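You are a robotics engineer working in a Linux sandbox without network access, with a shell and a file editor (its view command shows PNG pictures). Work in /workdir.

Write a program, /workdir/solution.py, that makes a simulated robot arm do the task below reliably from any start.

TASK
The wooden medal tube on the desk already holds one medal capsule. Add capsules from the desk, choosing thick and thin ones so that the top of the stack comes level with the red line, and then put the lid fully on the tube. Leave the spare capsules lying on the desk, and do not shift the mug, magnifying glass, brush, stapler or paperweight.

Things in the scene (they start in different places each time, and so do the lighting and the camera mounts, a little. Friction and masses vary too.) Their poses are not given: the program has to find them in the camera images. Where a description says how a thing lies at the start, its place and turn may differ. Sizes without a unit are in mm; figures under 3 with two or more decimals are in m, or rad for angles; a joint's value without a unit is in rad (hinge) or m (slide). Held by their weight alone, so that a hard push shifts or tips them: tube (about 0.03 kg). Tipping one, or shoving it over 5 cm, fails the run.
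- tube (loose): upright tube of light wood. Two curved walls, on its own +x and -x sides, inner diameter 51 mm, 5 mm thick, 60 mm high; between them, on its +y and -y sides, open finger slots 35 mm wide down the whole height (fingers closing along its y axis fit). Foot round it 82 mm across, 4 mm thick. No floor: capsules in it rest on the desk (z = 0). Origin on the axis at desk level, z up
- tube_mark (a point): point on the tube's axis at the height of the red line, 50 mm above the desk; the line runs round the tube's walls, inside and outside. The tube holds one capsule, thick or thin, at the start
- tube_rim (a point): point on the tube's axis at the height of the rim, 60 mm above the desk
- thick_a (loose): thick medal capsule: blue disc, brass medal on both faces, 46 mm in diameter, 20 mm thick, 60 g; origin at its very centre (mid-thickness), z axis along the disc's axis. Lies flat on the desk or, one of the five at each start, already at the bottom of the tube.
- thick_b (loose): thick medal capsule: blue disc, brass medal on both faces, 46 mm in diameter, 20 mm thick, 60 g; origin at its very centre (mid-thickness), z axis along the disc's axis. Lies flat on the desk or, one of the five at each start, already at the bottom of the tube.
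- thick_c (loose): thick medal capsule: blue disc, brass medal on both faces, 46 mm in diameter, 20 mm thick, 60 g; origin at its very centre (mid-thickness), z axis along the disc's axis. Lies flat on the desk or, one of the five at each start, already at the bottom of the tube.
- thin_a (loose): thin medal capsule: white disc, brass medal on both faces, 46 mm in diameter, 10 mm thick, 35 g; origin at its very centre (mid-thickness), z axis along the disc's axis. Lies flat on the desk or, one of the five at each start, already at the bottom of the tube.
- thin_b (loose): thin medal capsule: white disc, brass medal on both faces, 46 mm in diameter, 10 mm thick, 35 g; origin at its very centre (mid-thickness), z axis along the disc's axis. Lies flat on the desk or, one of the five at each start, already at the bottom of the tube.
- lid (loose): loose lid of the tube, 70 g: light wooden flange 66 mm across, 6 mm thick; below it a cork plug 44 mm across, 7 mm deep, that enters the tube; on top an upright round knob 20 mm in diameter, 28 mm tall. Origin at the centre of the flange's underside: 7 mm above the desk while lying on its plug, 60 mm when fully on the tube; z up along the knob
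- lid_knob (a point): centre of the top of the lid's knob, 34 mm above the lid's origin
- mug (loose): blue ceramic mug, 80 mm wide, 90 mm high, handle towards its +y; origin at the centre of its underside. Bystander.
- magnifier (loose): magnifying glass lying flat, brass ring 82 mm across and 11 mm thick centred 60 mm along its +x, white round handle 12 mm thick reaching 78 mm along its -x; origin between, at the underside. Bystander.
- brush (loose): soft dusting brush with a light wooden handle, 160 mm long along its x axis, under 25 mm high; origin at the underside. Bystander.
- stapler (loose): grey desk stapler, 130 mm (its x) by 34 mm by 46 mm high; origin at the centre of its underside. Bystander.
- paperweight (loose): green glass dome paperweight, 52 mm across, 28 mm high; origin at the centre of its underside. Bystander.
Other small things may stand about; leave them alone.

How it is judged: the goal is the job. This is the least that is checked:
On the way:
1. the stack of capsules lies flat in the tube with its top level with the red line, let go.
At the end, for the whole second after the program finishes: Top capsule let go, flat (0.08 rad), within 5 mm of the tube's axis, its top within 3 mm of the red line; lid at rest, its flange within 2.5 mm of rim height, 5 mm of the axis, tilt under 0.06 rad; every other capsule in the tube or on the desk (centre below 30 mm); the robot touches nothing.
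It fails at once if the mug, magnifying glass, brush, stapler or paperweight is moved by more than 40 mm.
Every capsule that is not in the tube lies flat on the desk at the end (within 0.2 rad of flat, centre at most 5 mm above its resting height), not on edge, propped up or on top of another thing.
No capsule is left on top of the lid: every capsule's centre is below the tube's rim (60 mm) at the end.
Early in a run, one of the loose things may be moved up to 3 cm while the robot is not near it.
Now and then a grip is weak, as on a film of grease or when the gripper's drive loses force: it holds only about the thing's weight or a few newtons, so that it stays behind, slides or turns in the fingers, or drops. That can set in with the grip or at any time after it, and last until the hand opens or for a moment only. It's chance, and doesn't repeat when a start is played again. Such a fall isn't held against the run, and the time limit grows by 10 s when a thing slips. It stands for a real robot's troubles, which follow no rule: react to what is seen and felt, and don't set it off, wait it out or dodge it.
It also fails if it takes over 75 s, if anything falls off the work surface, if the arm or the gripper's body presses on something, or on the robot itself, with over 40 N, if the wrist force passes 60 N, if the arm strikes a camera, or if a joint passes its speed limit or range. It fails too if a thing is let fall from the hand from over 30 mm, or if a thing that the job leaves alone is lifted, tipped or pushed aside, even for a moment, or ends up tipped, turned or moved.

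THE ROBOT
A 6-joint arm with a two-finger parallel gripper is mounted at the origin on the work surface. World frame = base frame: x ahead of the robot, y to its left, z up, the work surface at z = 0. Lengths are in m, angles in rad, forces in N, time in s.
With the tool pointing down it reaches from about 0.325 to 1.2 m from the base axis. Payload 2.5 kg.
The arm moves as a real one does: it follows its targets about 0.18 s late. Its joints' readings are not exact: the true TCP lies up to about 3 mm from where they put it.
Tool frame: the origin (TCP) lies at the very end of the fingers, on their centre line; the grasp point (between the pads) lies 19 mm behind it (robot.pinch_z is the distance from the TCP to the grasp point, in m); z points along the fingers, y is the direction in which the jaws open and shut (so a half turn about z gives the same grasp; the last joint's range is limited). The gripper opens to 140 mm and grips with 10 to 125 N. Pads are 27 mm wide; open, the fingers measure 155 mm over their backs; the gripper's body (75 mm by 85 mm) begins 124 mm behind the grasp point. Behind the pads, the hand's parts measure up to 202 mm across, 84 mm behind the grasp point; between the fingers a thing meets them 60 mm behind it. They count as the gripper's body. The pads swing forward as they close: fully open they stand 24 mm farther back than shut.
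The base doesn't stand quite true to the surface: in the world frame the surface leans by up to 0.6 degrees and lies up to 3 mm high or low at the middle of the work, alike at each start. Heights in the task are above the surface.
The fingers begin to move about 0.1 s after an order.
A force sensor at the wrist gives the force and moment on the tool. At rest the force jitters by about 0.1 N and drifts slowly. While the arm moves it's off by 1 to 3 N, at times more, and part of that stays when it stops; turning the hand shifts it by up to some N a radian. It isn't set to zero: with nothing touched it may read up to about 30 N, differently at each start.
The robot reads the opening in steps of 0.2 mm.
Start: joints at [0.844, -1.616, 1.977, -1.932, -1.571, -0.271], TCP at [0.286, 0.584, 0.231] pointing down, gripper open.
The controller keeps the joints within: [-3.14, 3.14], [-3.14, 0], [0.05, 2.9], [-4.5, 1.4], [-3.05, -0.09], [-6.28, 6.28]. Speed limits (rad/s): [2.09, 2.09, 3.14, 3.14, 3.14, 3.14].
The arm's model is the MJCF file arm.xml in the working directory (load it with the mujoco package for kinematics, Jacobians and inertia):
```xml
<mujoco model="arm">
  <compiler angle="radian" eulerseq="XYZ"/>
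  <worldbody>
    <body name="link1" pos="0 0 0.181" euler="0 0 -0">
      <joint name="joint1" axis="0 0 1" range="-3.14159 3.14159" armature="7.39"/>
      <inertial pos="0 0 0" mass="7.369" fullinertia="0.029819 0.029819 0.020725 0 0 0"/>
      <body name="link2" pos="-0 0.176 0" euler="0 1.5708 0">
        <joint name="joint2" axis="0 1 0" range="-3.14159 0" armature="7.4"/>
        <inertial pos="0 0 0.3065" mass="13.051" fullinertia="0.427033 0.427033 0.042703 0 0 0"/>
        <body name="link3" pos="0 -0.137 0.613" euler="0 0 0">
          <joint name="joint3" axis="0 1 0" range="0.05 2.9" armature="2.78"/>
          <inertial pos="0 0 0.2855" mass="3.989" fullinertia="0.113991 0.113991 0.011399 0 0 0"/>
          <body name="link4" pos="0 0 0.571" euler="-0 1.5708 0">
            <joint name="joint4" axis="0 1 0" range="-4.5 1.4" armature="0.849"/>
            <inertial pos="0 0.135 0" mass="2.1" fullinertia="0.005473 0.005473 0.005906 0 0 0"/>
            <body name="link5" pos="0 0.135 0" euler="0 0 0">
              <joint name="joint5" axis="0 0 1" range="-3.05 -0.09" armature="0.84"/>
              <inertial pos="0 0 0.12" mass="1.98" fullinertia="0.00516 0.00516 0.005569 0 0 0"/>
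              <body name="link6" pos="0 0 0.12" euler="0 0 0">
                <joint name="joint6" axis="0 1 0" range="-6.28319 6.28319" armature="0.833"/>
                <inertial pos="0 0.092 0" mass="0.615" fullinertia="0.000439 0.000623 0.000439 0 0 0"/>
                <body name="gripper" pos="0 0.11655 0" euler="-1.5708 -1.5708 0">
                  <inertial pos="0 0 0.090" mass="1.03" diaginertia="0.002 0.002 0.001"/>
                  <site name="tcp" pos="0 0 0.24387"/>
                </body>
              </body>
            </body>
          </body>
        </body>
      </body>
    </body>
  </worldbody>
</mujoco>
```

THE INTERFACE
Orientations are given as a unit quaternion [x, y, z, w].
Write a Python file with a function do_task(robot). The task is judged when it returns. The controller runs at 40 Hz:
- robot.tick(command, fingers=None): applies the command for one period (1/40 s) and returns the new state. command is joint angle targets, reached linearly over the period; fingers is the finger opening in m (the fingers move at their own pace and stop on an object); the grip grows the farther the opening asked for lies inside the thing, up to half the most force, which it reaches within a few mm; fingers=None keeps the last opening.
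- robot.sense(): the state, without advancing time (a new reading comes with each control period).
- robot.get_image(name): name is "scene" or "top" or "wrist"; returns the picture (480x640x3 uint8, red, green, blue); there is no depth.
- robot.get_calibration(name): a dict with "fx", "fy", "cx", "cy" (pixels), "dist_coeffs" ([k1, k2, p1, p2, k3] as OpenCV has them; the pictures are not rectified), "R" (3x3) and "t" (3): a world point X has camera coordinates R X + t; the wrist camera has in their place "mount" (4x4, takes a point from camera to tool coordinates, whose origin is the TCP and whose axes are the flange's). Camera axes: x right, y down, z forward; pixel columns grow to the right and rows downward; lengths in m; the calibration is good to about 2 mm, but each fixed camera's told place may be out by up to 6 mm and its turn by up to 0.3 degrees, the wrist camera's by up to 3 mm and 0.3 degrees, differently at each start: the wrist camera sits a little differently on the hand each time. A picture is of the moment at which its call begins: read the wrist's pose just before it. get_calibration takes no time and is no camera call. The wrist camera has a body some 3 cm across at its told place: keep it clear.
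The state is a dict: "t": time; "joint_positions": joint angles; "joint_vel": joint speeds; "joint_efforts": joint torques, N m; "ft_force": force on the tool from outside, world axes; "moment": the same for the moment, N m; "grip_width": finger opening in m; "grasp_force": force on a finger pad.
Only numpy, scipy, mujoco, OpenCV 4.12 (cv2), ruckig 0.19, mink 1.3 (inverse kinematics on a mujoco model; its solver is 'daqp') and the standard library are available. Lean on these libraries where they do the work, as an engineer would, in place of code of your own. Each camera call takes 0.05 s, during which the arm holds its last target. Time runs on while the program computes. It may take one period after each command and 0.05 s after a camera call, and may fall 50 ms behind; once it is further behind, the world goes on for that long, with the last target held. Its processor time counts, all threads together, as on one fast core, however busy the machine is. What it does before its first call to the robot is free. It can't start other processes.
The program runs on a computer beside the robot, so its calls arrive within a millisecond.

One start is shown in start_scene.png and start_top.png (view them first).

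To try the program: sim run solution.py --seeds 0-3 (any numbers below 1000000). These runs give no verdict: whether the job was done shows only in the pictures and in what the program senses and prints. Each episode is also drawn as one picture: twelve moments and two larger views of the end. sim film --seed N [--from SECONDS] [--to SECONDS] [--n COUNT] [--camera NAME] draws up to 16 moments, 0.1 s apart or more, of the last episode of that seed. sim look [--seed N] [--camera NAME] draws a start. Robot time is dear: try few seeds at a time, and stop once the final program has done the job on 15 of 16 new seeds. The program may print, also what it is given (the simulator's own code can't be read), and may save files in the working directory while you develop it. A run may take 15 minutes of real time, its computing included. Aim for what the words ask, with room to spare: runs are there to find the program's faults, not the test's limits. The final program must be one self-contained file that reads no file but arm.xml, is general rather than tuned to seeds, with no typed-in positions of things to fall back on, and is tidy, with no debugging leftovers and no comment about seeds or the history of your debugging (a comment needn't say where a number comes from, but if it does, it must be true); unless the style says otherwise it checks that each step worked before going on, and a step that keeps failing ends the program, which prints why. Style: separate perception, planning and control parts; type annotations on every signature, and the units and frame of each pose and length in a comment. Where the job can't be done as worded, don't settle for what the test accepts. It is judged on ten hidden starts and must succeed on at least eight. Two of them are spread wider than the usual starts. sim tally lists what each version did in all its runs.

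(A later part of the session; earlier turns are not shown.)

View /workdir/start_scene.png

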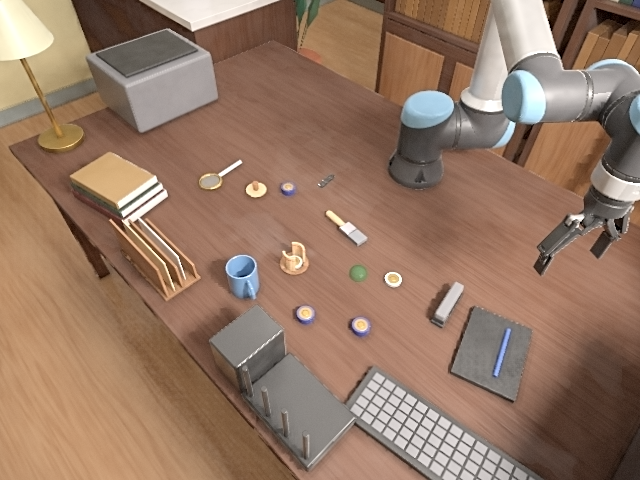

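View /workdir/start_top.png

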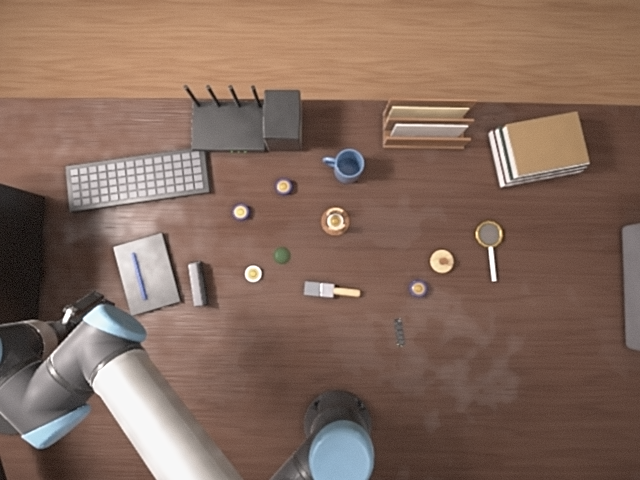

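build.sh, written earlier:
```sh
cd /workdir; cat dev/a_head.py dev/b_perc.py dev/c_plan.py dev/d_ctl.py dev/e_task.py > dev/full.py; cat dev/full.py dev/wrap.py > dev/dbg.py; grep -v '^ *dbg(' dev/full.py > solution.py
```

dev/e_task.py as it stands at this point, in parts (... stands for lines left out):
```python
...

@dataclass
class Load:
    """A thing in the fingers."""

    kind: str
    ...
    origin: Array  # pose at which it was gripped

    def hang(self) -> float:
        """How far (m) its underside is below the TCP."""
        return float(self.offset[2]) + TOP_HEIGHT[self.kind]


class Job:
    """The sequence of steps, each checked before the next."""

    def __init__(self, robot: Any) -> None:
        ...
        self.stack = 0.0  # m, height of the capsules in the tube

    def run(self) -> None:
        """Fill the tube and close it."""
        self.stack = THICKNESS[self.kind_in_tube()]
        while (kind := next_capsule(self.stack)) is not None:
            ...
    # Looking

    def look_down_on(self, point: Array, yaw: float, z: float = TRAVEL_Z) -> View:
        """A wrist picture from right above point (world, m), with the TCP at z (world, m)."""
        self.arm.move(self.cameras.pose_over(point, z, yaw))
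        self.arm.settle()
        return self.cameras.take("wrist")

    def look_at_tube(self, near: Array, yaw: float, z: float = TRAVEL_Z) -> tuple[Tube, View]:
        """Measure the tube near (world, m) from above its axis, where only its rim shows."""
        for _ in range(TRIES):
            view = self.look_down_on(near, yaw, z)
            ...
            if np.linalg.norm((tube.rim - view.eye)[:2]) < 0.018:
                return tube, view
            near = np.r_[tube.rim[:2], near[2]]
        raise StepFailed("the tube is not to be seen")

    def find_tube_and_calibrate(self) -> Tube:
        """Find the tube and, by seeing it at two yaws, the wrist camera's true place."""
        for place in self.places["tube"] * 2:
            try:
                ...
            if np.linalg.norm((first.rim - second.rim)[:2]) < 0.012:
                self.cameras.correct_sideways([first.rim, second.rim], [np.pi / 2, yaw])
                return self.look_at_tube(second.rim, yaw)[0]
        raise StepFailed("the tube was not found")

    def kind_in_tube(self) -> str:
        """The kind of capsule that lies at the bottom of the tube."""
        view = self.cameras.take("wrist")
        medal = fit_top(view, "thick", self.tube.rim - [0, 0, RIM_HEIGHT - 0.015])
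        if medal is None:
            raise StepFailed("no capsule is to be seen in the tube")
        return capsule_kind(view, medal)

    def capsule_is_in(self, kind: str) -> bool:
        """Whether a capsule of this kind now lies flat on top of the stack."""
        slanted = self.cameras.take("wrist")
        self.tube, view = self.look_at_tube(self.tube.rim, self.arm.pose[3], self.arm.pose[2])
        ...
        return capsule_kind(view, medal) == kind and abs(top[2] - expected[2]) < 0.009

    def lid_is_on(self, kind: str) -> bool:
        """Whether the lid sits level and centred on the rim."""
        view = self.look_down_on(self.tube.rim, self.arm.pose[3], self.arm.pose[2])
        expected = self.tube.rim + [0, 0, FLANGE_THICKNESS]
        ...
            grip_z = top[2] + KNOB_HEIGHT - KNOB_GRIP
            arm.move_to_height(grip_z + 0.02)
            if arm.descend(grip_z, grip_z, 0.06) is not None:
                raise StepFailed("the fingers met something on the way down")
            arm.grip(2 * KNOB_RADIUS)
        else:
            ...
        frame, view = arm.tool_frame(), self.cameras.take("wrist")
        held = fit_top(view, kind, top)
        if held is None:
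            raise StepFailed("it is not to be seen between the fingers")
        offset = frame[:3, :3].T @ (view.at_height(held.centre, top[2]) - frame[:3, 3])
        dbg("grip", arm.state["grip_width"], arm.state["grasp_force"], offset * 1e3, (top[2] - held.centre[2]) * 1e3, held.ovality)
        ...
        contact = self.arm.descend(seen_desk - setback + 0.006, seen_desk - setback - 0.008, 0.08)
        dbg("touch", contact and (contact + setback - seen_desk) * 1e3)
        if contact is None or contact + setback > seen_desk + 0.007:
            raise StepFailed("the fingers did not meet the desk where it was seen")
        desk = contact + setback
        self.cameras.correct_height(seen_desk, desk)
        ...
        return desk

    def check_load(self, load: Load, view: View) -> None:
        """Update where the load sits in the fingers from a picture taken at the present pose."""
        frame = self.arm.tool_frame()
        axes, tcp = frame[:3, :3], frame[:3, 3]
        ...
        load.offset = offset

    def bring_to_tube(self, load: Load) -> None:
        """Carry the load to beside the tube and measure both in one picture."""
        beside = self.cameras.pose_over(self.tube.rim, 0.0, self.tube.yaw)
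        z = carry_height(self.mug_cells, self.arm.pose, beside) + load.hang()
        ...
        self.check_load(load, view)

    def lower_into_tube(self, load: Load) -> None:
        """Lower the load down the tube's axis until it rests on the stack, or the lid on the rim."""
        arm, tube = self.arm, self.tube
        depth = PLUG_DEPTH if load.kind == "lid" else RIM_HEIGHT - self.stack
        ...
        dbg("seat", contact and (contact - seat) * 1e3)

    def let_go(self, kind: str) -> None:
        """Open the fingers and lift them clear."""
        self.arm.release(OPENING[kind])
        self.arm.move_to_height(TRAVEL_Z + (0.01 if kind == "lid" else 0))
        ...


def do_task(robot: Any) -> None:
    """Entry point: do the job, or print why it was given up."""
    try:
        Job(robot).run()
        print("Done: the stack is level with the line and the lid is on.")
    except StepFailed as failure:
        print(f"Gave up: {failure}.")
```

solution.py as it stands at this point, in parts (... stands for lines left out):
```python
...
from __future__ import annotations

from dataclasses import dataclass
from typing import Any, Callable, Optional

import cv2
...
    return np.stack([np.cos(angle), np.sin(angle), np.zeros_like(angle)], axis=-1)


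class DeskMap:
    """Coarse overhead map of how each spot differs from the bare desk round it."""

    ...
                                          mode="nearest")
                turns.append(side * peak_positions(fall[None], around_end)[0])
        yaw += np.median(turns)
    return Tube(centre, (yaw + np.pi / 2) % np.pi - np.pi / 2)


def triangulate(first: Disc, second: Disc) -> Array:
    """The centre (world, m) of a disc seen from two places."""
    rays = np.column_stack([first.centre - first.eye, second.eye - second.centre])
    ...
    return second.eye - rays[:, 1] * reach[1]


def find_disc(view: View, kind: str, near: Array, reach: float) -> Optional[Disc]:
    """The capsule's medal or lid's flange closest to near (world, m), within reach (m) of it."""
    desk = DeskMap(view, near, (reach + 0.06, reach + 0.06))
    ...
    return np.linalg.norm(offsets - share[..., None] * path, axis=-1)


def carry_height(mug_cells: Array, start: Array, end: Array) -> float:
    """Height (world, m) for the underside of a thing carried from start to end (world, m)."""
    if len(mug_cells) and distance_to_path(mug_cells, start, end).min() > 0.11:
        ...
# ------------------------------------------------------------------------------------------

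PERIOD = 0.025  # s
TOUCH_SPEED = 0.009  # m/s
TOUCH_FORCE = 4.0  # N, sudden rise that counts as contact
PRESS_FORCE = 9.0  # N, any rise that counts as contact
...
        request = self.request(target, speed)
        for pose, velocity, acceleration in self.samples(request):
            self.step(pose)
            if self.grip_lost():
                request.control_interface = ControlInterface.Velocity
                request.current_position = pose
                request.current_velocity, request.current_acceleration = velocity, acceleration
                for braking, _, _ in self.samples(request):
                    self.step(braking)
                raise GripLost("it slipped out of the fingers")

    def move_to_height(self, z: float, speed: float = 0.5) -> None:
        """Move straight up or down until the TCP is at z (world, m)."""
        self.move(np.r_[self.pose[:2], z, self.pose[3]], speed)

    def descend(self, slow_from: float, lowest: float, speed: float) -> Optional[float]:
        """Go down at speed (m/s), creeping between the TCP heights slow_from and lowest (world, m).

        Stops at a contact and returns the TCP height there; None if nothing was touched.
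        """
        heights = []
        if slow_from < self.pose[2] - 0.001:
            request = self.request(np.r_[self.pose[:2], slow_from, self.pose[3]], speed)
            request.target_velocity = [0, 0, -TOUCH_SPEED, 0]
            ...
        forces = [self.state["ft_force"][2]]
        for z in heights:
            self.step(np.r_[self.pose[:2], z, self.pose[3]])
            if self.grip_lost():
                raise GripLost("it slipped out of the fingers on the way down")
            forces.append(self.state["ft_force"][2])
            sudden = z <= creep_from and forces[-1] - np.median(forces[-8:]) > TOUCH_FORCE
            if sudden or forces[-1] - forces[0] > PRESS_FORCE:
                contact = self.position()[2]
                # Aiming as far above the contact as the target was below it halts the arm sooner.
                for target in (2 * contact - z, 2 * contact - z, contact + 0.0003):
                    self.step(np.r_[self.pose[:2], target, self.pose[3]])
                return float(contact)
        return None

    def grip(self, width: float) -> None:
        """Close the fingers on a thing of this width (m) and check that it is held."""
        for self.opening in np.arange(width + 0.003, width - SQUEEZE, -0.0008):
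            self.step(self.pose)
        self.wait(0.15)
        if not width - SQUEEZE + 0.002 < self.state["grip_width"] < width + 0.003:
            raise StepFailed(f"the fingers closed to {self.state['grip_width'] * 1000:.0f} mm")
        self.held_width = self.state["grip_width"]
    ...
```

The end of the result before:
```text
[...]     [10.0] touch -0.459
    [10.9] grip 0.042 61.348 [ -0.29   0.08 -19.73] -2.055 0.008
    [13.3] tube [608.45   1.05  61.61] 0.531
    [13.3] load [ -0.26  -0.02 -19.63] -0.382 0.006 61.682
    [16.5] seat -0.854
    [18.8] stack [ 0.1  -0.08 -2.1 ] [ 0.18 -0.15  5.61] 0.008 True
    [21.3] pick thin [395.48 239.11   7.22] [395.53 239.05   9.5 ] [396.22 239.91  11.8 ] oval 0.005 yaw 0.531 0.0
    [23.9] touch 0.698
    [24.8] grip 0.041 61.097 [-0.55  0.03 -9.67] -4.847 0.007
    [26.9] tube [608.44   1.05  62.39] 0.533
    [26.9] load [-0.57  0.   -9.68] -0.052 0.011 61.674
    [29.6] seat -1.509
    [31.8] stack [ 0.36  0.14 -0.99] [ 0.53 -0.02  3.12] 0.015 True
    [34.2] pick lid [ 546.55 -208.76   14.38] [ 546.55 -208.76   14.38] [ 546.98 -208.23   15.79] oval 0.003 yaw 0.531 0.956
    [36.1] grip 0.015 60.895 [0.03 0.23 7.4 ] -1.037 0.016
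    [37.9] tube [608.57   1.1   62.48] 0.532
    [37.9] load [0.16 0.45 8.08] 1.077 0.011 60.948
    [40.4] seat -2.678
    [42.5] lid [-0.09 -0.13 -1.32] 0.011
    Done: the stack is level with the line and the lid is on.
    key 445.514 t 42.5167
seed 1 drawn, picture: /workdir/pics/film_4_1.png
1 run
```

View /workdir/pics/film_4_1.png

```bash
cd /workdir; cat > dev/t3.py <<'E'
exec(open('dev/ld.py').read())
V,L=load(sys.argv[1]); t0,t1=(float(x) for x in sys.argv[2:4]) if len(sys.argv)>2 else (0,99)
I=[]
for n,t,v,p in V:
    if t0<=t<=t1:
        i=v.image[60:380,170:530].copy() if n=='wrist' else cv2.resize(v.image[80:400,120:560],(360,320)); cv2.putText(i,f'{t:.1f}',(5,20),0,.7,(0,255,0),2); I.append(i)
sheet(I,5)
F=L[:,7]-np.array([np.median(L[max(0,k-20):k+1,7]) for k in range(len(L))])
print([(round(L[k,0],2),round(F[k],1)) for k in np.where(abs(F)>5)[0]])
E
python dev/t3.py 445.514 | sed 's/np.float64//g'
```

View /workdir/m.png

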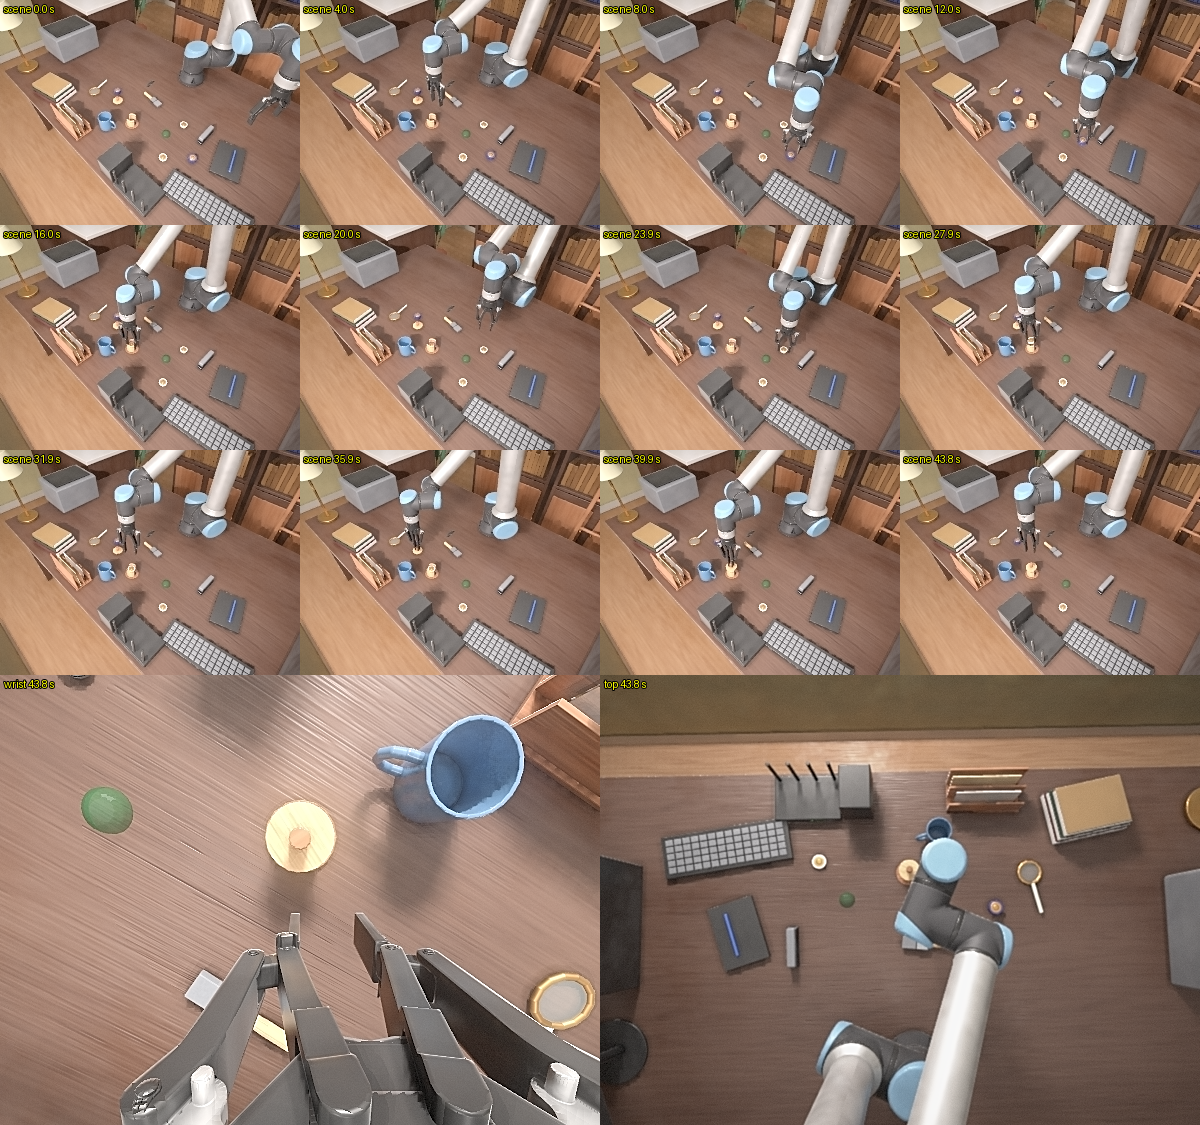

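```text
[((9.93), (10.7)), ((9.95), (18.5)), ((9.98), (16.3)), ((10.0), (7.5)), ((11.08), (-5.1)), ((11.1), (-5.7)), ((11.12), (-6.3)), ((11.15), (-6.2)), ((11.18), (-5.4)), ((16.45), (7.1)), ((16.48), (10.3)), ((16.5), (6.7)), ((23.82), (16.4)), ((23.84), (27.9)), ((23.87), (27.5)), ((23.89), (16.6)), ((23.92), (7.9)), ((24.44), (5.2)), ((24.47), (6.6)), ((24.49), (8.0)), ((24.52), (9.5)), ((24.54), (8.7)), ((24.57), (8.1)), ((24.59), (6.8)), ((24.62), (5.8)), ((24.89), (-8.1)), ((24.92), (-8.6)), ((24.94), (-9.0)), ((24.97), (-9.5)), ((24.99), (-9.5)), ((25.02), (-9.3)), ((25.04), (-9.4)), ((25.07), (-9.1)), ((25.09), (-7.8)), ((29.54), (7.5)), ((29.57), (10.7)), ((29.59), (7.2)), ((35.72), (5.8)), ((35.74), (6.6)), ((35.77), (7.6)), ((35.79), (8.5)), ((35.82), (9.3)), ((35.84), (10.2)), ((35.87), (10.2)), ((35.89), (10.4)), ((35.92), (8.3)), ((35.94), (6.8)), ((36.22), (-8.9)), ((36.24), (-11.5)), ((36.27), (-11.6)), ((36.29), (-12.0)), ((36.32), (-12.6)), ((36.34), (-12.9)), ((36.37), (-12.4)), ((36.39), (-12.3)), ((36.42), (-12.2)), ((36.44), (-9.3)), ((40.32), (9.4)), ((40.34), (10.8)), ((40.37), (6.7))]
```

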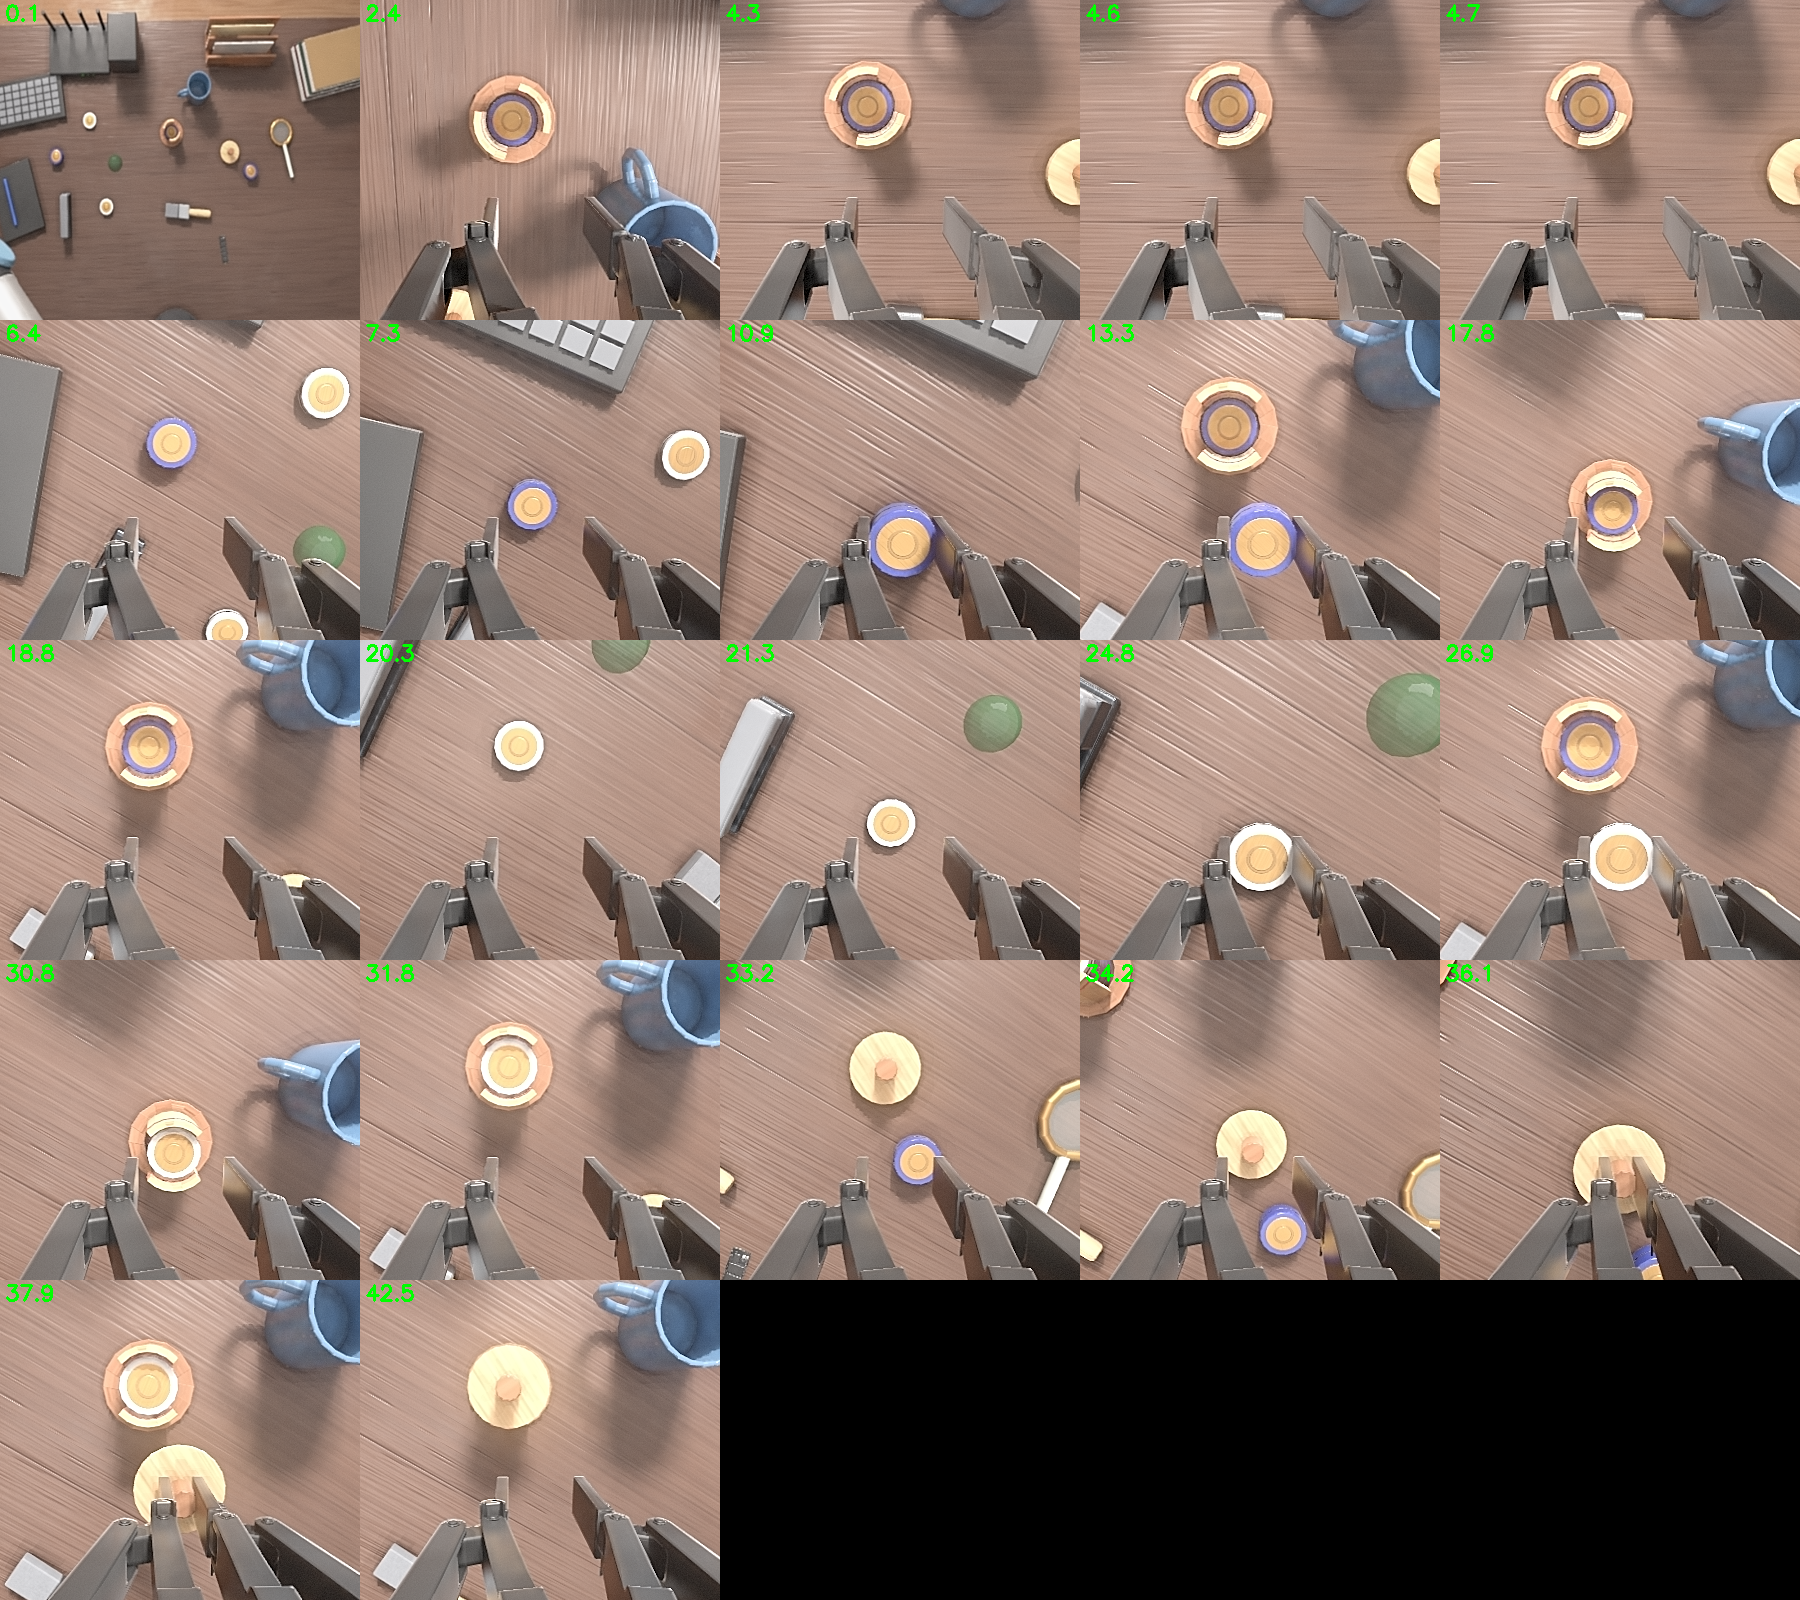

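```bash
cd /workdir; python - <<'E'
exec(open('dev/ed.py').read())
span('b_perc','def find_disc','def find_tube','''def find_discs(view: View, kind: str, near: Array, reach: float) -> Iterator[Disc]:
    """Medals or flanges of this kind within reach (m) of near (world, m), the closest first.

    Those at the height of near come before those that lie on top of something.
    """
    for lift in (0.0, 0.03, 0.06):
        centre = near + [0, 0, lift]
        desk = DeskMap(view, centre, (reach + 0.06, reach + 0.06))
        places = desk.peaks(desk.likeness(kind) * (desk.distance_to(centre) < reach), 0.4)
        for place in sorted(places, key=lambda p: np.linalg.norm(p - centre)):
            disc = fit_top(view, kind, place)
            if disc is not None and (kind == "lid" or capsule_kind(view, disc) == kind):
                yield disc


''')
rep('a_head','Callable, Optional','Callable, Iterator, Optional')
span('c_plan','def carry_height',None,'''def carry_height(mug_cells: Array, tube: Array, start: Array, end: Array) -> float:
    """Height for the underside of a thing carried from start to end (all world, m)."""
    clear_of_mug = len(mug_cells) > 0 and distance_to_path(mug_cells, start, end).min() > 0.11
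    clear_of_tube = distance_to_path(tube, start, end) > 0.066
    return LOW_TRAVEL_Z if clear_of_mug and clear_of_tube else TRAVEL_Z


def free_spot(desk: DeskMap, near: Array) -> Array:
    """The closest place to near (both world, m) with bare desk all round it."""
    bare = (desk.clutter() < 0.5).astype(np.uint8)
    room = cv2.distanceTransform(bare, cv2.DIST_L2, 5) * MAP_STEP
    in_reach = desk.distance_to(np.zeros(3)) > 0.38
    cost = desk.distance_to(near) + 20 * np.maximum(0.065 - room, 0) + ~in_reach
    return desk.points[np.unravel_index(cost.argmin(), cost.shape)]


''')
rep('d_ctl','TOUCH_SPEED = 0.009','TOUCH_SPEED = 0.008')
span('d_ctl','''            if self.grip_lost():
                raise GripLost("it slipped out of the fingers on''','    def grip(','''            if self.grip_lost():
                self.halt()
                raise GripLost("it slipped out of the fingers on the way down")
            forces.append(self.state["ft_force"][2])
            sudden = z <= creep_from and forces[-1] - np.median(forces[-8:]) > TOUCH_FORCE
            if sudden or forces[-1] - forces[0] > PRESS_FORCE:
                return self.halt()
        return None

    def halt(self) -> float:
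        """End a descent at the height the TCP has reached (world, m), and return that height."""
        reached = float(self.position()[2])
        # Aiming as far above it as the target was below it stops the lagging arm sooner.
        rebound = reached + min(reached - self.pose[2], 0.004)
        for z in (rebound, rebound, reached + 0.0003):
            self.step(np.r_[self.pose[:2], z, self.pose[3]])
        return reached

''')
rep('d_ctl','''        for self.opening in np.arange(width + 0.003, width - SQUEEZE, -0.0008):
            self.step(self.pose)
''','''        quickly = np.arange(self.state["grip_width"], width + 0.003, -0.005)
        gently = np.arange(width + 0.003, width - SQUEEZE, -0.0008)
        for opening in np.r_[quickly, gently]:
            self.opening = float(opening)
            self.step(self.pose)
''')
E
cat > dev/e_task.py <<'E'
# ------------------------------------------------------------------------------------------
# The job
# ------------------------------------------------------------------------------------------

TRIES = 4
WORK_CENTRE = np.array([0.55, 0.0, 0.015])  # world, m; middle of the area searched from above
WORK_HALF_SIZE = (0.35, 0.65)  # m, along x and y
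NAME = {"thick": "thick capsule", "thin": "thin capsule", "lid": "lid"}
OPENING = {"thick": 0.058, "thin": 0.058, "lid": 0.048}  # m, before gripping and after letting go
TOP_HEIGHT = {**THICKNESS, "lid": LID_THICKNESS}  # m, from underside to medal or top of flange
TIP_CLEARANCE = 0.002  # m, finger tips above the underside of the capsule held
KNOB_GRIP = 0.021  # m, how much of the knob the pads cover
TILTED = 0.06  # ovality above which a disc does not count as flat


@dataclass
class Load:
    """A thing in the fingers."""

    kind: str
    offset: Array  # centre of its medal or of the top of its flange, tool frame, m
    size_error: float = 0.0  # m along the tool's z: depth told by its size less true depth
    level: bool = True

    def hang(self) -> float:
        """How far (m) its underside is below the TCP."""
        return float(self.offset[2]) + TOP_HEIGHT[self.kind]


class Job:
    """The sequence of steps, each checked before the next."""

    def __init__(self, robot: Any) -> None:
        self.arm = Arm(robot)
        self.cameras = Cameras(robot, self.arm)
        self.parking = self.arm.pose.copy()  # pose that leaves the top camera's view free
        self.survey = DeskMap(self.cameras.take("top"), WORK_CENTRE, WORK_HALF_SIZE)
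        self.spares = self.survey.find_things()  # places of the things not yet taken, world, m
        self.mug_cells = self.survey.mug_cells()  # world, m
        self.desk_felt = False  # whether the wrist camera's heights were corrected by touch
        self.load: Optional[Load] = None
        self.arm.opening = OPENING["thick"]
        self.tube = self.find_tube_and_calibrate()
        self.stack = THICKNESS[self.kind_in_tube()]  # m, height of the capsules in the tube

    def run(self) -> None:
        """Fill the tube and close it."""
        while (kind := next_capsule(self.stack)) is not None:
            self.transfer(kind, self.capsule_is_in)
            self.stack += THICKNESS[kind]
        self.transfer("lid", self.lid_is_on)

    def transfer(self, kind: str, in_place: Callable[[str], bool]) -> None:
        """Bring a thing of this kind to the tube, finding it anew whenever a step fails."""
        place, reach = self.choose(kind), 0.055
        for _ in range(TRIES):
            try:
                self.pick(kind, *self.locate(kind, place, reach))
                self.bring_to_tube()
                self.lower_into_tube()
            except StepFailed as failure:
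                print(f"The {NAME[kind]}: {failure}.")
                if self.load is None and self.arm.position()[2] > LOW_TRAVEL_Z:
                    raise
                self.set_down()
            self.let_go(kind)
            place, reach = self.arm.position(), 0.09
            if np.linalg.norm((place - self.tube.rim)[:2]) < 0.06 and in_place(kind):
                return
        raise StepFailed(f"the {NAME[kind]} is not in place after {TRIES} tries")

    # Looking

    def look_down_on(self, point: Array, yaw: float, z: float = TRAVEL_Z) -> View:
        """A wrist picture from right above point (world, m), with the TCP at z (world, m)."""
        self.arm.move(self.cameras.pose_over(point, z, yaw))
        self.arm.settle()
        return self.cameras.take("wrist")

    def look_at_tube(self, near: Array, yaw: float, z: float = TRAVEL_Z) -> tuple[Tube, View]:
        """Measure the tube near (world, m) from above its axis, where only its rim shows."""
        for _ in range(TRIES):
            view = self.look_down_on(near, yaw, z)
            tube = find_tube(view, near)
            if tube is None:
                break
            if np.linalg.norm((tube.rim - view.eye)[:2]) < 0.018:
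                return tube, view
            near = np.r_[tube.rim[:2], near[2]]
        raise StepFailed("the tube is not to be seen")

    def find_tube_and_calibrate(self) -> Tube:
        """Find the tube and, by seeing it at two yaws, the wrist camera's true place."""
        for place in self.spares["tube"] * 2:
            try:
                first, _ = self.look_at_tube(np.r_[place[:2], RIM_HEIGHT], np.pi / 2)
                yaw = min(first.yaw, 0.0)
                second, _ = self.look_at_tube(first.rim, yaw)
            except StepFailed:
                continue
            dbg("cal", (first.rim - second.rim) * 1e3, first.yaw, second.yaw)
            if np.linalg.norm((first.rim - second.rim)[:2]) < 0.012:
                self.cameras.correct_sideways([first.rim, second.rim], [np.pi / 2, yaw])
                return self.look_at_tube(second.rim, yaw)[0]
        raise StepFailed("the tube was not found")

    def kind_in_tube(self) -> str:
        """The kind of capsule that lies at the bottom of the tube."""
        view = self.cameras.take("wrist")
        medal = fit_top(view, "thick", self.tube.rim - [0, 0, RIM_HEIGHT - 0.015])
        if medal is None:
            raise StepFailed("no capsule is to be seen in the tube")
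        return capsule_kind(view, medal)

    def capsule_is_in(self, kind: str) -> bool:
        """Whether a capsule of this kind now lies flat on top of the stack."""
        slanted = self.cameras.take("wrist")
        try:
            self.tube, view = self.look_at_tube(self.tube.rim, self.tube.yaw)
        except StepFailed:
            return False
        expected = self.tube.rim + [0, 0, self.stack + THICKNESS[kind] - RIM_HEIGHT]
        medal = fit_top(view, kind, expected)
        if medal is None or medal.ovality > TILTED:
            return False
        second = fit_top(slanted, kind, np.r_[medal.centre[:2], expected[2]])
        top = triangulate(medal, second)
        dbg("stack", (top - expected) * 1e3, (medal.centre - expected) * 1e3, medal.ovality, second is not None)
        return capsule_kind(view, medal) == kind and abs(top[2] - expected[2]) < 0.009

    def lid_is_on(self, kind: str) -> bool:
        """Whether the lid sits level and centred on the rim."""
        view = self.look_down_on(self.tube.rim, self.tube.yaw, self.arm.pose[2])
        expected = self.tube.rim + [0, 0, FLANGE_THICKNESS]
        flange = fit_top(view, kind, expected)
        if flange is None:
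            return False
        error = flange.centre - expected
        dbg("lid", error * 1e3, flange.ovality)
        return np.linalg.norm(error[:2]) < 0.0045 and abs(error[2]) < 0.0045

    def choose(self, kind: str) -> Array:
        """Take from the spares the place (world, m) of the handiest thing of this kind."""
        places = self.spares[kind]
        if not places:
            return self.search_from_above(kind)
        costs = [plan_grasp_yaw(self.survey, place, 0.030, self.tube.yaw)[1]
                 + 20 * np.linalg.norm(place - self.tube.rim) for place in places]
        return places.pop(0 if kind == "lid" else int(np.argmin(costs)))

    def search_from_above(self, kind: str) -> Array:
        """Clear the top camera's view; the place (world, m) of such a thing that is no spare."""
        here = self.arm.position()
        self.arm.move(self.parking)
        self.arm.settle()
        self.survey = DeskMap(self.cameras.take("top"), WORK_CENTRE, WORK_HALF_SIZE)
        found = self.survey.find_things()[kind]
        for spare in self.spares[kind]:
            found = sorted(found, key=lambda p: np.linalg.norm(p - spare))[1:]
        if not found:
            raise StepFailed(f"the {NAME[kind]} is not to be found lying on the desk")
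        return min(found, key=lambda p: np.linalg.norm(p - here))

    def is_loose(self, kind: str, disc: Disc) -> bool:
        """Whether a disc is neither one of the spares nor part of the stack."""
        in_stack = (kind != "lid" and np.linalg.norm((disc.centre - self.tube.rim)[:2]) < 0.010
                    and disc.centre[2] < self.tube.rim[2])
        return not in_stack and all(np.linalg.norm((disc.centre - spare)[:2]) > 0.025
                                    for spare in self.spares[kind])

    def locate(self, kind: str, place: Array, reach: float) -> tuple[Disc, View]:
        """See the thing from right above; it is sought first within reach (m) of place (world)."""
        self.arm.opening = OPENING[kind]
        for _ in range(TRIES):
            near = np.r_[place[:2], TOP_HEIGHT[kind]]
            view = self.look_down_on(near, self.tube.yaw)
            discs = find_discs(view, kind, near, reach)
            disc = next((disc for disc in discs if self.is_loose(kind, disc)), None)
            if disc is not None and np.linalg.norm((disc.centre - view.eye)[:2]) < 0.03:
                return disc, view
            place = self.search_from_above(kind) if disc is None else disc.centre
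        raise StepFailed(f"the {NAME[kind]} is not to be seen from close by")

    # Handling

    def pick(self, kind: str, disc: Disc, view: View) -> None:
        """Grip the thing whose top is the disc seen in view."""
        arm = self.arm
        own_radius = (FLANGE_RADIUS if kind == "lid" else CAPSULE_RADIUS) + 0.004
        desk = DeskMap(view, disc.centre, (0.12, 0.12))
        yaw, cost = plan_grasp_yaw(desk, disc.centre, own_radius, self.tube.yaw)
        level = disc.ovality < TILTED
        if not level:
            yaw = nearest_half_turn(disc.long_axis + np.pi / 2, self.tube.yaw)
        arm.move(np.r_[disc.centre[:2], arm.pose[2], yaw])
        arm.settle()
        second = fit_top(self.cameras.take("wrist"), kind, disc.centre)
        top = triangulate(disc, second)
        dbg("pick", kind, top * 1e3, disc.centre * 1e3, second and second.centre * 1e3, "oval", disc.ovality, second and second.ovality, "yaw", yaw, cost)
        arm.move(np.r_[top[:2], top[2] + 0.035, yaw])
        arm.settle()
        if kind == "lid":
            width, tips = 2 * KNOB_RADIUS, KNOB_HEIGHT - KNOB_GRIP
        else:
            width, tips = 2 * CAPSULE_RADIUS, TIP_CLEARANCE - THICKNESS[kind]
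        if not self.desk_felt:
            top[2] = self.feel_desk(top[2] - THICKNESS[kind]) + THICKNESS[kind]
        grip_z = top[2] + tips - tip_setback(width)
        if grip_z > arm.pose[2]:
            arm.move_to_height(grip_z)
        elif (contact := arm.descend(grip_z + 0.001, grip_z, 0.05)) is not None:
            if contact > grip_z + 0.003:
                raise StepFailed("the fingers met something on the way down")
            arm.move_to_height(contact + 0.002)
        arm.grip(width)
        frame, view = arm.tool_frame(), self.cameras.take("wrist")
        held = fit_top(view, kind, top)
        if held is None:
            raise StepFailed("it is not to be seen between the fingers")
        offset = frame[:3, :3].T @ (view.at_height(held.centre, top[2]) - frame[:3, 3])
        dbg("grip", arm.state["grip_width"], arm.state["grasp_force"], offset * 1e3, (top[2] - held.centre[2]) * 1e3, held.ovality)
        self.load = Load(kind, offset, top[2] - held.centre[2], level)

    def feel_desk(self, seen: float) -> float:
        """Touch the desk, seen at this height, and return its felt height (both world, m)."""
        setback = tip_setback(self.arm.opening)
        contact = self.arm.descend(seen - setback + 0.007, seen - setback - 0.008, 0.05)
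        dbg("touch", contact and (contact + setback - seen) * 1e3)
        if contact is None or contact + setback > seen + 0.008:
            raise StepFailed("the fingers did not meet the desk where it was seen")
        self.cameras.correct_height(seen, contact + setback)
        self.tube.rim[2] += contact + setback - seen
        self.desk_felt = True
        return contact + setback

    def check_load(self, view: View) -> None:
        """Update where the load sits in the fingers from a picture taken at the present pose."""
        load, frame = self.load, self.arm.tool_frame()
        axes, tcp = frame[:3, :3], frame[:3, 3]
        guess = tcp + axes @ load.offset
        disc = fit_top(view, load.kind, guess) or fit_top(view, load.kind, guess - [0, 0, 0.012])
        if disc is None or disc.ovality > TILTED:
            raise StepFailed("it no longer sits level in the fingers")
        # Take the point on the sight line that best fits both its last place and its size.
        eye, sight = axes.T @ (view.eye - tcp), axes.T @ (disc.centre - view.eye)
        likely = np.r_[load.offset[:2], (eye + sight)[2] - load.size_error]
        weights = 1 / np.array([0.001, 0.0005, 0.003]) ** 2
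        offset = eye + sight * (weights * sight @ (likely - eye)) / (weights * sight @ sight)
        dbg("load", (offset - load.offset) * 1e3, (likely[2] - load.offset[2]) * 1e3, disc.ovality, self.arm.state["grasp_force"])
        load.offset = offset

    def bring_to_tube(self) -> None:
        """Carry the load to beside the tube and measure both in one picture."""
        if not self.load.level:
            raise StepFailed("it lay tilted and must be laid flat first")
        beside = self.cameras.pose_over(self.tube.rim, 0.0, self.tube.yaw)
        z = carry_height(self.mug_cells, self.tube.rim, self.arm.pose, beside) + self.load.hang()
        self.arm.move_to_height(z)
        self.tube, view = self.look_at_tube(self.tube.rim, self.tube.yaw, z)
        dbg("tube", self.tube.rim * 1e3, self.tube.yaw)
        self.check_load(view)

    def lower_into_tube(self) -> None:
        """Lower the load down the tube's axis until it rests on the stack, or the lid on the rim."""
        arm, tube, load = self.arm, self.tube, self.load
        entry = tube.rim[2] + load.hang()  # TCP height at which the underside passes the rim
        seat = entry - (PLUG_DEPTH if load.kind == "lid" else RIM_HEIGHT - self.stack)
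        above = np.r_[(tube.rim - tool_axes(tube.yaw) @ load.offset)[:2], entry + 0.010, tube.yaw]
        if arm.pose[2] < above[2]:
            arm.move_to_height(above[2])
        arm.move(above)
        arm.settle()
        contact = arm.descend(seat + 0.003, seat - 0.007, 0.035)
        dbg("seat", contact and (contact - seat) * 1e3)
        if contact is not None and contact > max(entry - 0.007, seat + 0.003):
            raise StepFailed("it caught on the rim")

    def set_down(self) -> None:
        """Lay the load on a bare spot of the desk, if it is still in the fingers."""
        if self.load is None or self.arm.grip_lost():
            return
        hang = self.load.hang()
        try:
            self.arm.move_to_height(TRAVEL_Z + hang)
            spot = free_spot(self.survey, self.arm.position())
            self.arm.move(np.r_[spot[:2], self.arm.pose[2:]])
            self.arm.move_to_height(hang + 0.04)
            self.arm.settle()
            self.arm.descend(hang + 0.012, hang - 0.010, 0.025)
        except GripLost as failure:
            print(f"While setting it down, {failure}.")

    def let_go(self, kind: str) -> None:
        """Open the fingers and lift them clear."""
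        self.arm.release(OPENING[kind])
        self.load = None
        self.arm.move_to_height(TRAVEL_Z + (0.015 if kind == "lid" else 0))
        self.arm.settle()


def do_task(robot: Any) -> None:
    """Entry point: do the job, or print why it was given up."""
    try:
        Job(robot).run()
        print("Done: the stack is level with the line and the lid is on.")
    except StepFailed as failure:
        print(f"Gave up: {failure}.")
E
python - <<'E'
exec(open('dev/ed.py').read())
rep('e_task','''            try:
                self.pick(kind, *self.locate(kind, place, reach))
''','''            disc, view = self.locate(kind, place, reach)
            try:
                self.pick(kind, disc, view)
''')
rep('e_task','''                if self.load is None and self.arm.position()[2] > LOW_TRAVEL_Z:
                    raise
''','')
span('b_perc','def triangulate','    rays =','''def triangulate(first: Disc, second: Optional[Disc]) -> Array:
    """The centre (world, m) of a disc, from two sightings if they lie far enough apart."""
    if second is None or np.linalg.norm((first.eye - second.eye)[:2]) < 0.03:
        return first.centre.copy()
''')
rep('b_perc','(yaw + np.pi / 2) % np.pi - np.pi / 2)','nearest_half_turn(yaw, 0.0))')
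rep('b_perc','class DeskMap:','''def nearest_half_turn(angle: float, reference: float) -> float:
    """The angle plus the number of half turns that brings it closest to reference."""
    return float(reference + (angle - reference + np.pi / 2) % np.pi - np.pi / 2)


class DeskMap:''')
E
sh dev/build.sh; time sim run dev/dbg.py --seeds 2-5
```

```text
seed 2: ran (54.01 s, 0.23 s of it while the program computed)
  peaks (forces smoothed over 0.04 s; joint_speed as a share of its limit): {'wrist_N': 19.38, 'joint_speed': 0.86}
  printed:
    [4.7] cal [ 4.67  0.26 -0.63] -0.497 -0.491
    [7.7] pick thick [ 407.48 -247.02   20.56] [ 407.52 -247.46   30.2 ] [ 409.74 -247.42   29.89] oval 0.041 0.036 yaw -0.495 0.029
    [10.9] touch 0.489
    [11.8] grip 0.042 61.135 [ -0.85  -0.28 -19.2 ] -6.976 0.007
    [13.8] tube [488.15 -27.38  61.09] -0.493
    [13.8] load [0.06 0.12 0.41] 0.747 0.006 61.716
    [17.1] seat -1.419
    [19.4] stack [ 0.31 -0.79 -0.57] [ 0.24 -1.14  6.23] 0.037 True
    [22.4] pick thin [644.98 293.62  10.98] [644.73 292.94  16.4 ] [644.99 293.61  11.03] oval 0.024 0.01 yaw -1.278 2.142
    [25.4] grip 0.046 3.498 [-0.16 -0.37 -9.48] -3.208 0.011
    The thin capsule: it slipped out of the fingers.
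    [29.8] pick thin [644.37 293.6   10.5 ] [644.2  293.44  17.77] [644.65 293.27  12.29] oval 0.02 0.017 yaw -1.191 1.908
    [32.8] grip 0.041 61.173 [-0.17 -0.27 -8.9 ] -3.401 0.006
    [35.0] tube [488.14 -27.47  61.05] -0.493
    [35.0] load [-0.08 -0.07 -0.05] -0.085 0.005 61.675
    [37.5] seat 0.245
    [39.8] stack [-0.31 -0.28 -1.67] [-0.36 -0.59  1.03] 0.023 True
    [42.9] pick lid [485.08 304.21  10.09] [485.03 304.19  10.72] [485.1  304.16  10.31] oval 0.006 0.008 yaw -1.541 7.99
    [45.7] grip 0.015 60.893 [ 0.1  -0.36  7.31] 0.562 0.011
    [48.0] tube [488.24 -27.51  61.28] -0.493
    [48.0] load [-0.46 -0.38  0.63] 0.543 0.013 60.942
    [50.5] seat -2.769
    [52.7] lid [ 0.59 -0.37  4.17] 0.004
    Done: the stack is level with the line and the lid is on.
    key 445.514 t 52.7083
seed 3: ran (48.75 s, 0.23 s of it while the program computed)
  peaks (forces smoothed over 0.04 s; joint_speed as a share of its limit): {'wrist_N': 13.1, 'joint_speed': 0.84}
  printed:
    [4.5] cal [0.52 2.25 0.65] 0.092 0.094
    [8.5] pick thick [639.82 230.78  18.44] [640.51 230.61  31.27] [641.02 228.1   30.7 ] oval 0.014 0.033 yaw -1.479 9.394
    [11.5] touch 1.446
    [12.4] grip 0.042 61.309 [ -0.39   0.62 -19.19] -9.756 0.022
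    [15.0] tube [ 564.79 -111.78   64.87] 0.093
    [15.0] load [-0.5  -0.18  0.31] 1.134 0.005 61.68
    [18.5] seat -3.563
    [20.8] stack [ 1.    0.52 -0.79] [1.2  0.02 4.94] 0.013 True
    [23.8] pick thin [ 467.24 -303.39   13.58] [ 467.25 -303.41   19.42] [ 467.46 -301.36   22.3 ] oval 0.02 0.008 yaw 1.142 2.789
    [26.8] grip 0.041 60.899 [ 0.11  0.32 -8.91] -5.077 0.018
    [28.9] tube [ 564.68 -111.72   64.57] 0.091
    [28.9] load [ 0.02 -0.1   0.4 ] -0.029 0.019 61.665
    [31.6] seat -2.084
    [33.9] stack [ 0.24  0.11 -1.13] [ 0.38 -0.19  5.17] 0.015 True
    [37.5] pick lid [523.27 397.54  12.83] [523.45 397.55  13.79] [523.23 397.78  13.86] oval 0.007 0.01 yaw 1.404 4.794
    [40.2] grip 0.015 60.927 [-0.14  0.14  7.33] -0.339 0.014
    [42.8] tube [ 564.75 -111.83   64.59] 0.095
    [42.8] load [-0.5  -0.34  1.19] 1.324 0.016 60.957
    [45.3] seat -2.857
    [47.5] lid [ 0.54 -0.66 -1.35] 0.004
    Done: the stack is level with the line and the lid is on.
    key 445.514 t 47.45
seed 4: ran (45.44 s, 0.29 s of it while the program computed)
  peaks (forces smoothed over 0.04 s; joint_speed as a share of its limit): {'wrist_N': 12.21, 'joint_speed': 0.59}
  printed:
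    [4.6] cal [0.64 3.05 0.39] -0.502 -0.5
    [7.6] pick thick [ 535.49 -240.22   20.15] [ 535.26 -240.5    26.29] [ 538.06 -240.7    31.23] oval 0.026 0.007 yaw -0.503 0.643
    [10.6] touch 1.834
    [11.5] grip 0.042 61.24 [ -0.26   0.27 -19.19] -4.784 0.006
    [13.5] tube [671.81 -24.13  60.53] -0.503
    [13.5] load [ 0.15  0.13 -0.23] -0.156 0.007 61.719
    [16.6] seat 1.251
    [18.9] stack [-0.1  -0.15  0.94] [-0.04  0.12  7.92] 0.006 True
    [21.8] pick thick [575.73 268.49  18.91] [575.92 268.44  23.33] [576.47 267.74  23.37] oval 0.04 0.033 yaw -1.111 6.578
    [25.0] grip 0.042 60.971 [ -0.33   0.59 -18.98] -3.415 0.016
    [27.2] tube [671.8  -24.22  60.89] -0.501
    [27.2] load [-0.06 -0.44 -0.62] -2.295 0.007 61.689
    [29.8] seat 1.153
    [32.0] stack [-0.1  -0.17  0.6 ] [-0.09 -0.17  7.19] 0.013 True
    [34.7] pick lid [ 674.26 -141.1    14.58] [ 674.41 -141.05   12.7 ] [ 674.09 -140.72   12.77] oval 0.007 0.005 yaw -1.462 2.346
    [37.5] grip 0.015 60.905 [-0.15  0.12  7.33] 1.941 0.008
    [39.6] tube [671.99 -24.09  61.11] -0.506
    [39.6] load [-0.64 -0.41  1.72] 2.036 0.006 60.939
    [42.0] seat -1.951
    [44.1] lid [ 0.96 -0.62  0.88] 0.008
    Done: the stack is level with the line and the lid is on.
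    key 445.514 t 44.1417
seed 5: ran (54.93 s, 0.23 s of it while the program computed)
  peaks (forces smoothed over 0.04 s; joint_speed as a share of its limit): {'wrist_N': 15.66, 'joint_speed': 0.74}
  printed:
    [4.6] cal [0.17 6.22 0.39] -0.263 -0.262
    [8.1] pick thick [699.62 125.93  19.16] [699.83 125.84  24.05] [699.98 126.89  23.54] oval 0.017 0.018 yaw 0.873 10.074
    [11.1] touch 1.835
    [12.0] grip 0.042 61.327 [ -0.33  -0.1  -19.18] -5.361 0.009
    [14.3] tube [593.87 -58.07  63.03] -0.262
    [14.3] load [ 0.04 -0.01  0.34] 0.146 0.007 61.691
    [17.6] seat -2.0
    [19.9] stack [ 0.39 -0.19  0.2 ] [ 0.44 -0.89  2.23] 0.033 True
    [22.9] pick thin [ 403.79 -190.03    9.04] [ 403.83 -190.2    13.47] [ 404.43 -188.94   14.68] oval 0.018 0.011 yaw 0.698 3.141
    [25.9] grip 0.042 60.615 [-0.43  0.06 -8.94] -6.946 0.005
    [28.1] tube [593.7  -57.9   62.64] -0.263
    [28.1] load [-0.09  0.32  3.97] 5.536 0.018 64.823
    [31.0] seat -3.356
    [33.2] stack [ 0.92  0.29 -0.79] [ 0.95 -0.23  1.42] 0.013 True
    [36.1] pick lid [ 612.39 -256.8    13.13] [ 612.58 -256.87   16.04] [ 612.63 -256.16   16.1 ] oval 0.006 0.009 yaw 0.871 4.825
    [38.8] grip 0.02 1.872 [-0.41  0.14  7.04] -2.579 0.013
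    The lid: it slipped out of the fingers.
    [43.7] pick lid [ 612.8  -257.14   12.84] [ 612.97 -257.19   16.27] [ 612.99 -256.47   15.89] oval 0.006 0.012 yaw 0.958 5.291
    [46.5] grip 0.015 60.884 [-0.48  0.26  7.33] -3.319 0.015
    [48.7] tube [593.8  -57.95  62.75] -0.262
    [48.7] load [-0.15 -0.04  0.51] 0.737 0.017 60.931
    [51.4] seat -4.746
    [53.6] lid [ 0.8  -0.19  2.69] 0.007
    Done: the stack is level with the line and the lid is on.
    key 445.514 t 53.6333
seed 2 drawn, picture: /workdir/pics/film_8_2.png
seed 3 drawn, picture: /workdir/pics/film_8_3.png
seed 4 drawn, picture: /workdir/pics/film_8_4.png
seed 5 drawn, picture: /workdir/pics/film_8_5.png
4 run

real	1m28.043s
user	0m0.032s
sys	0m0.008s
```

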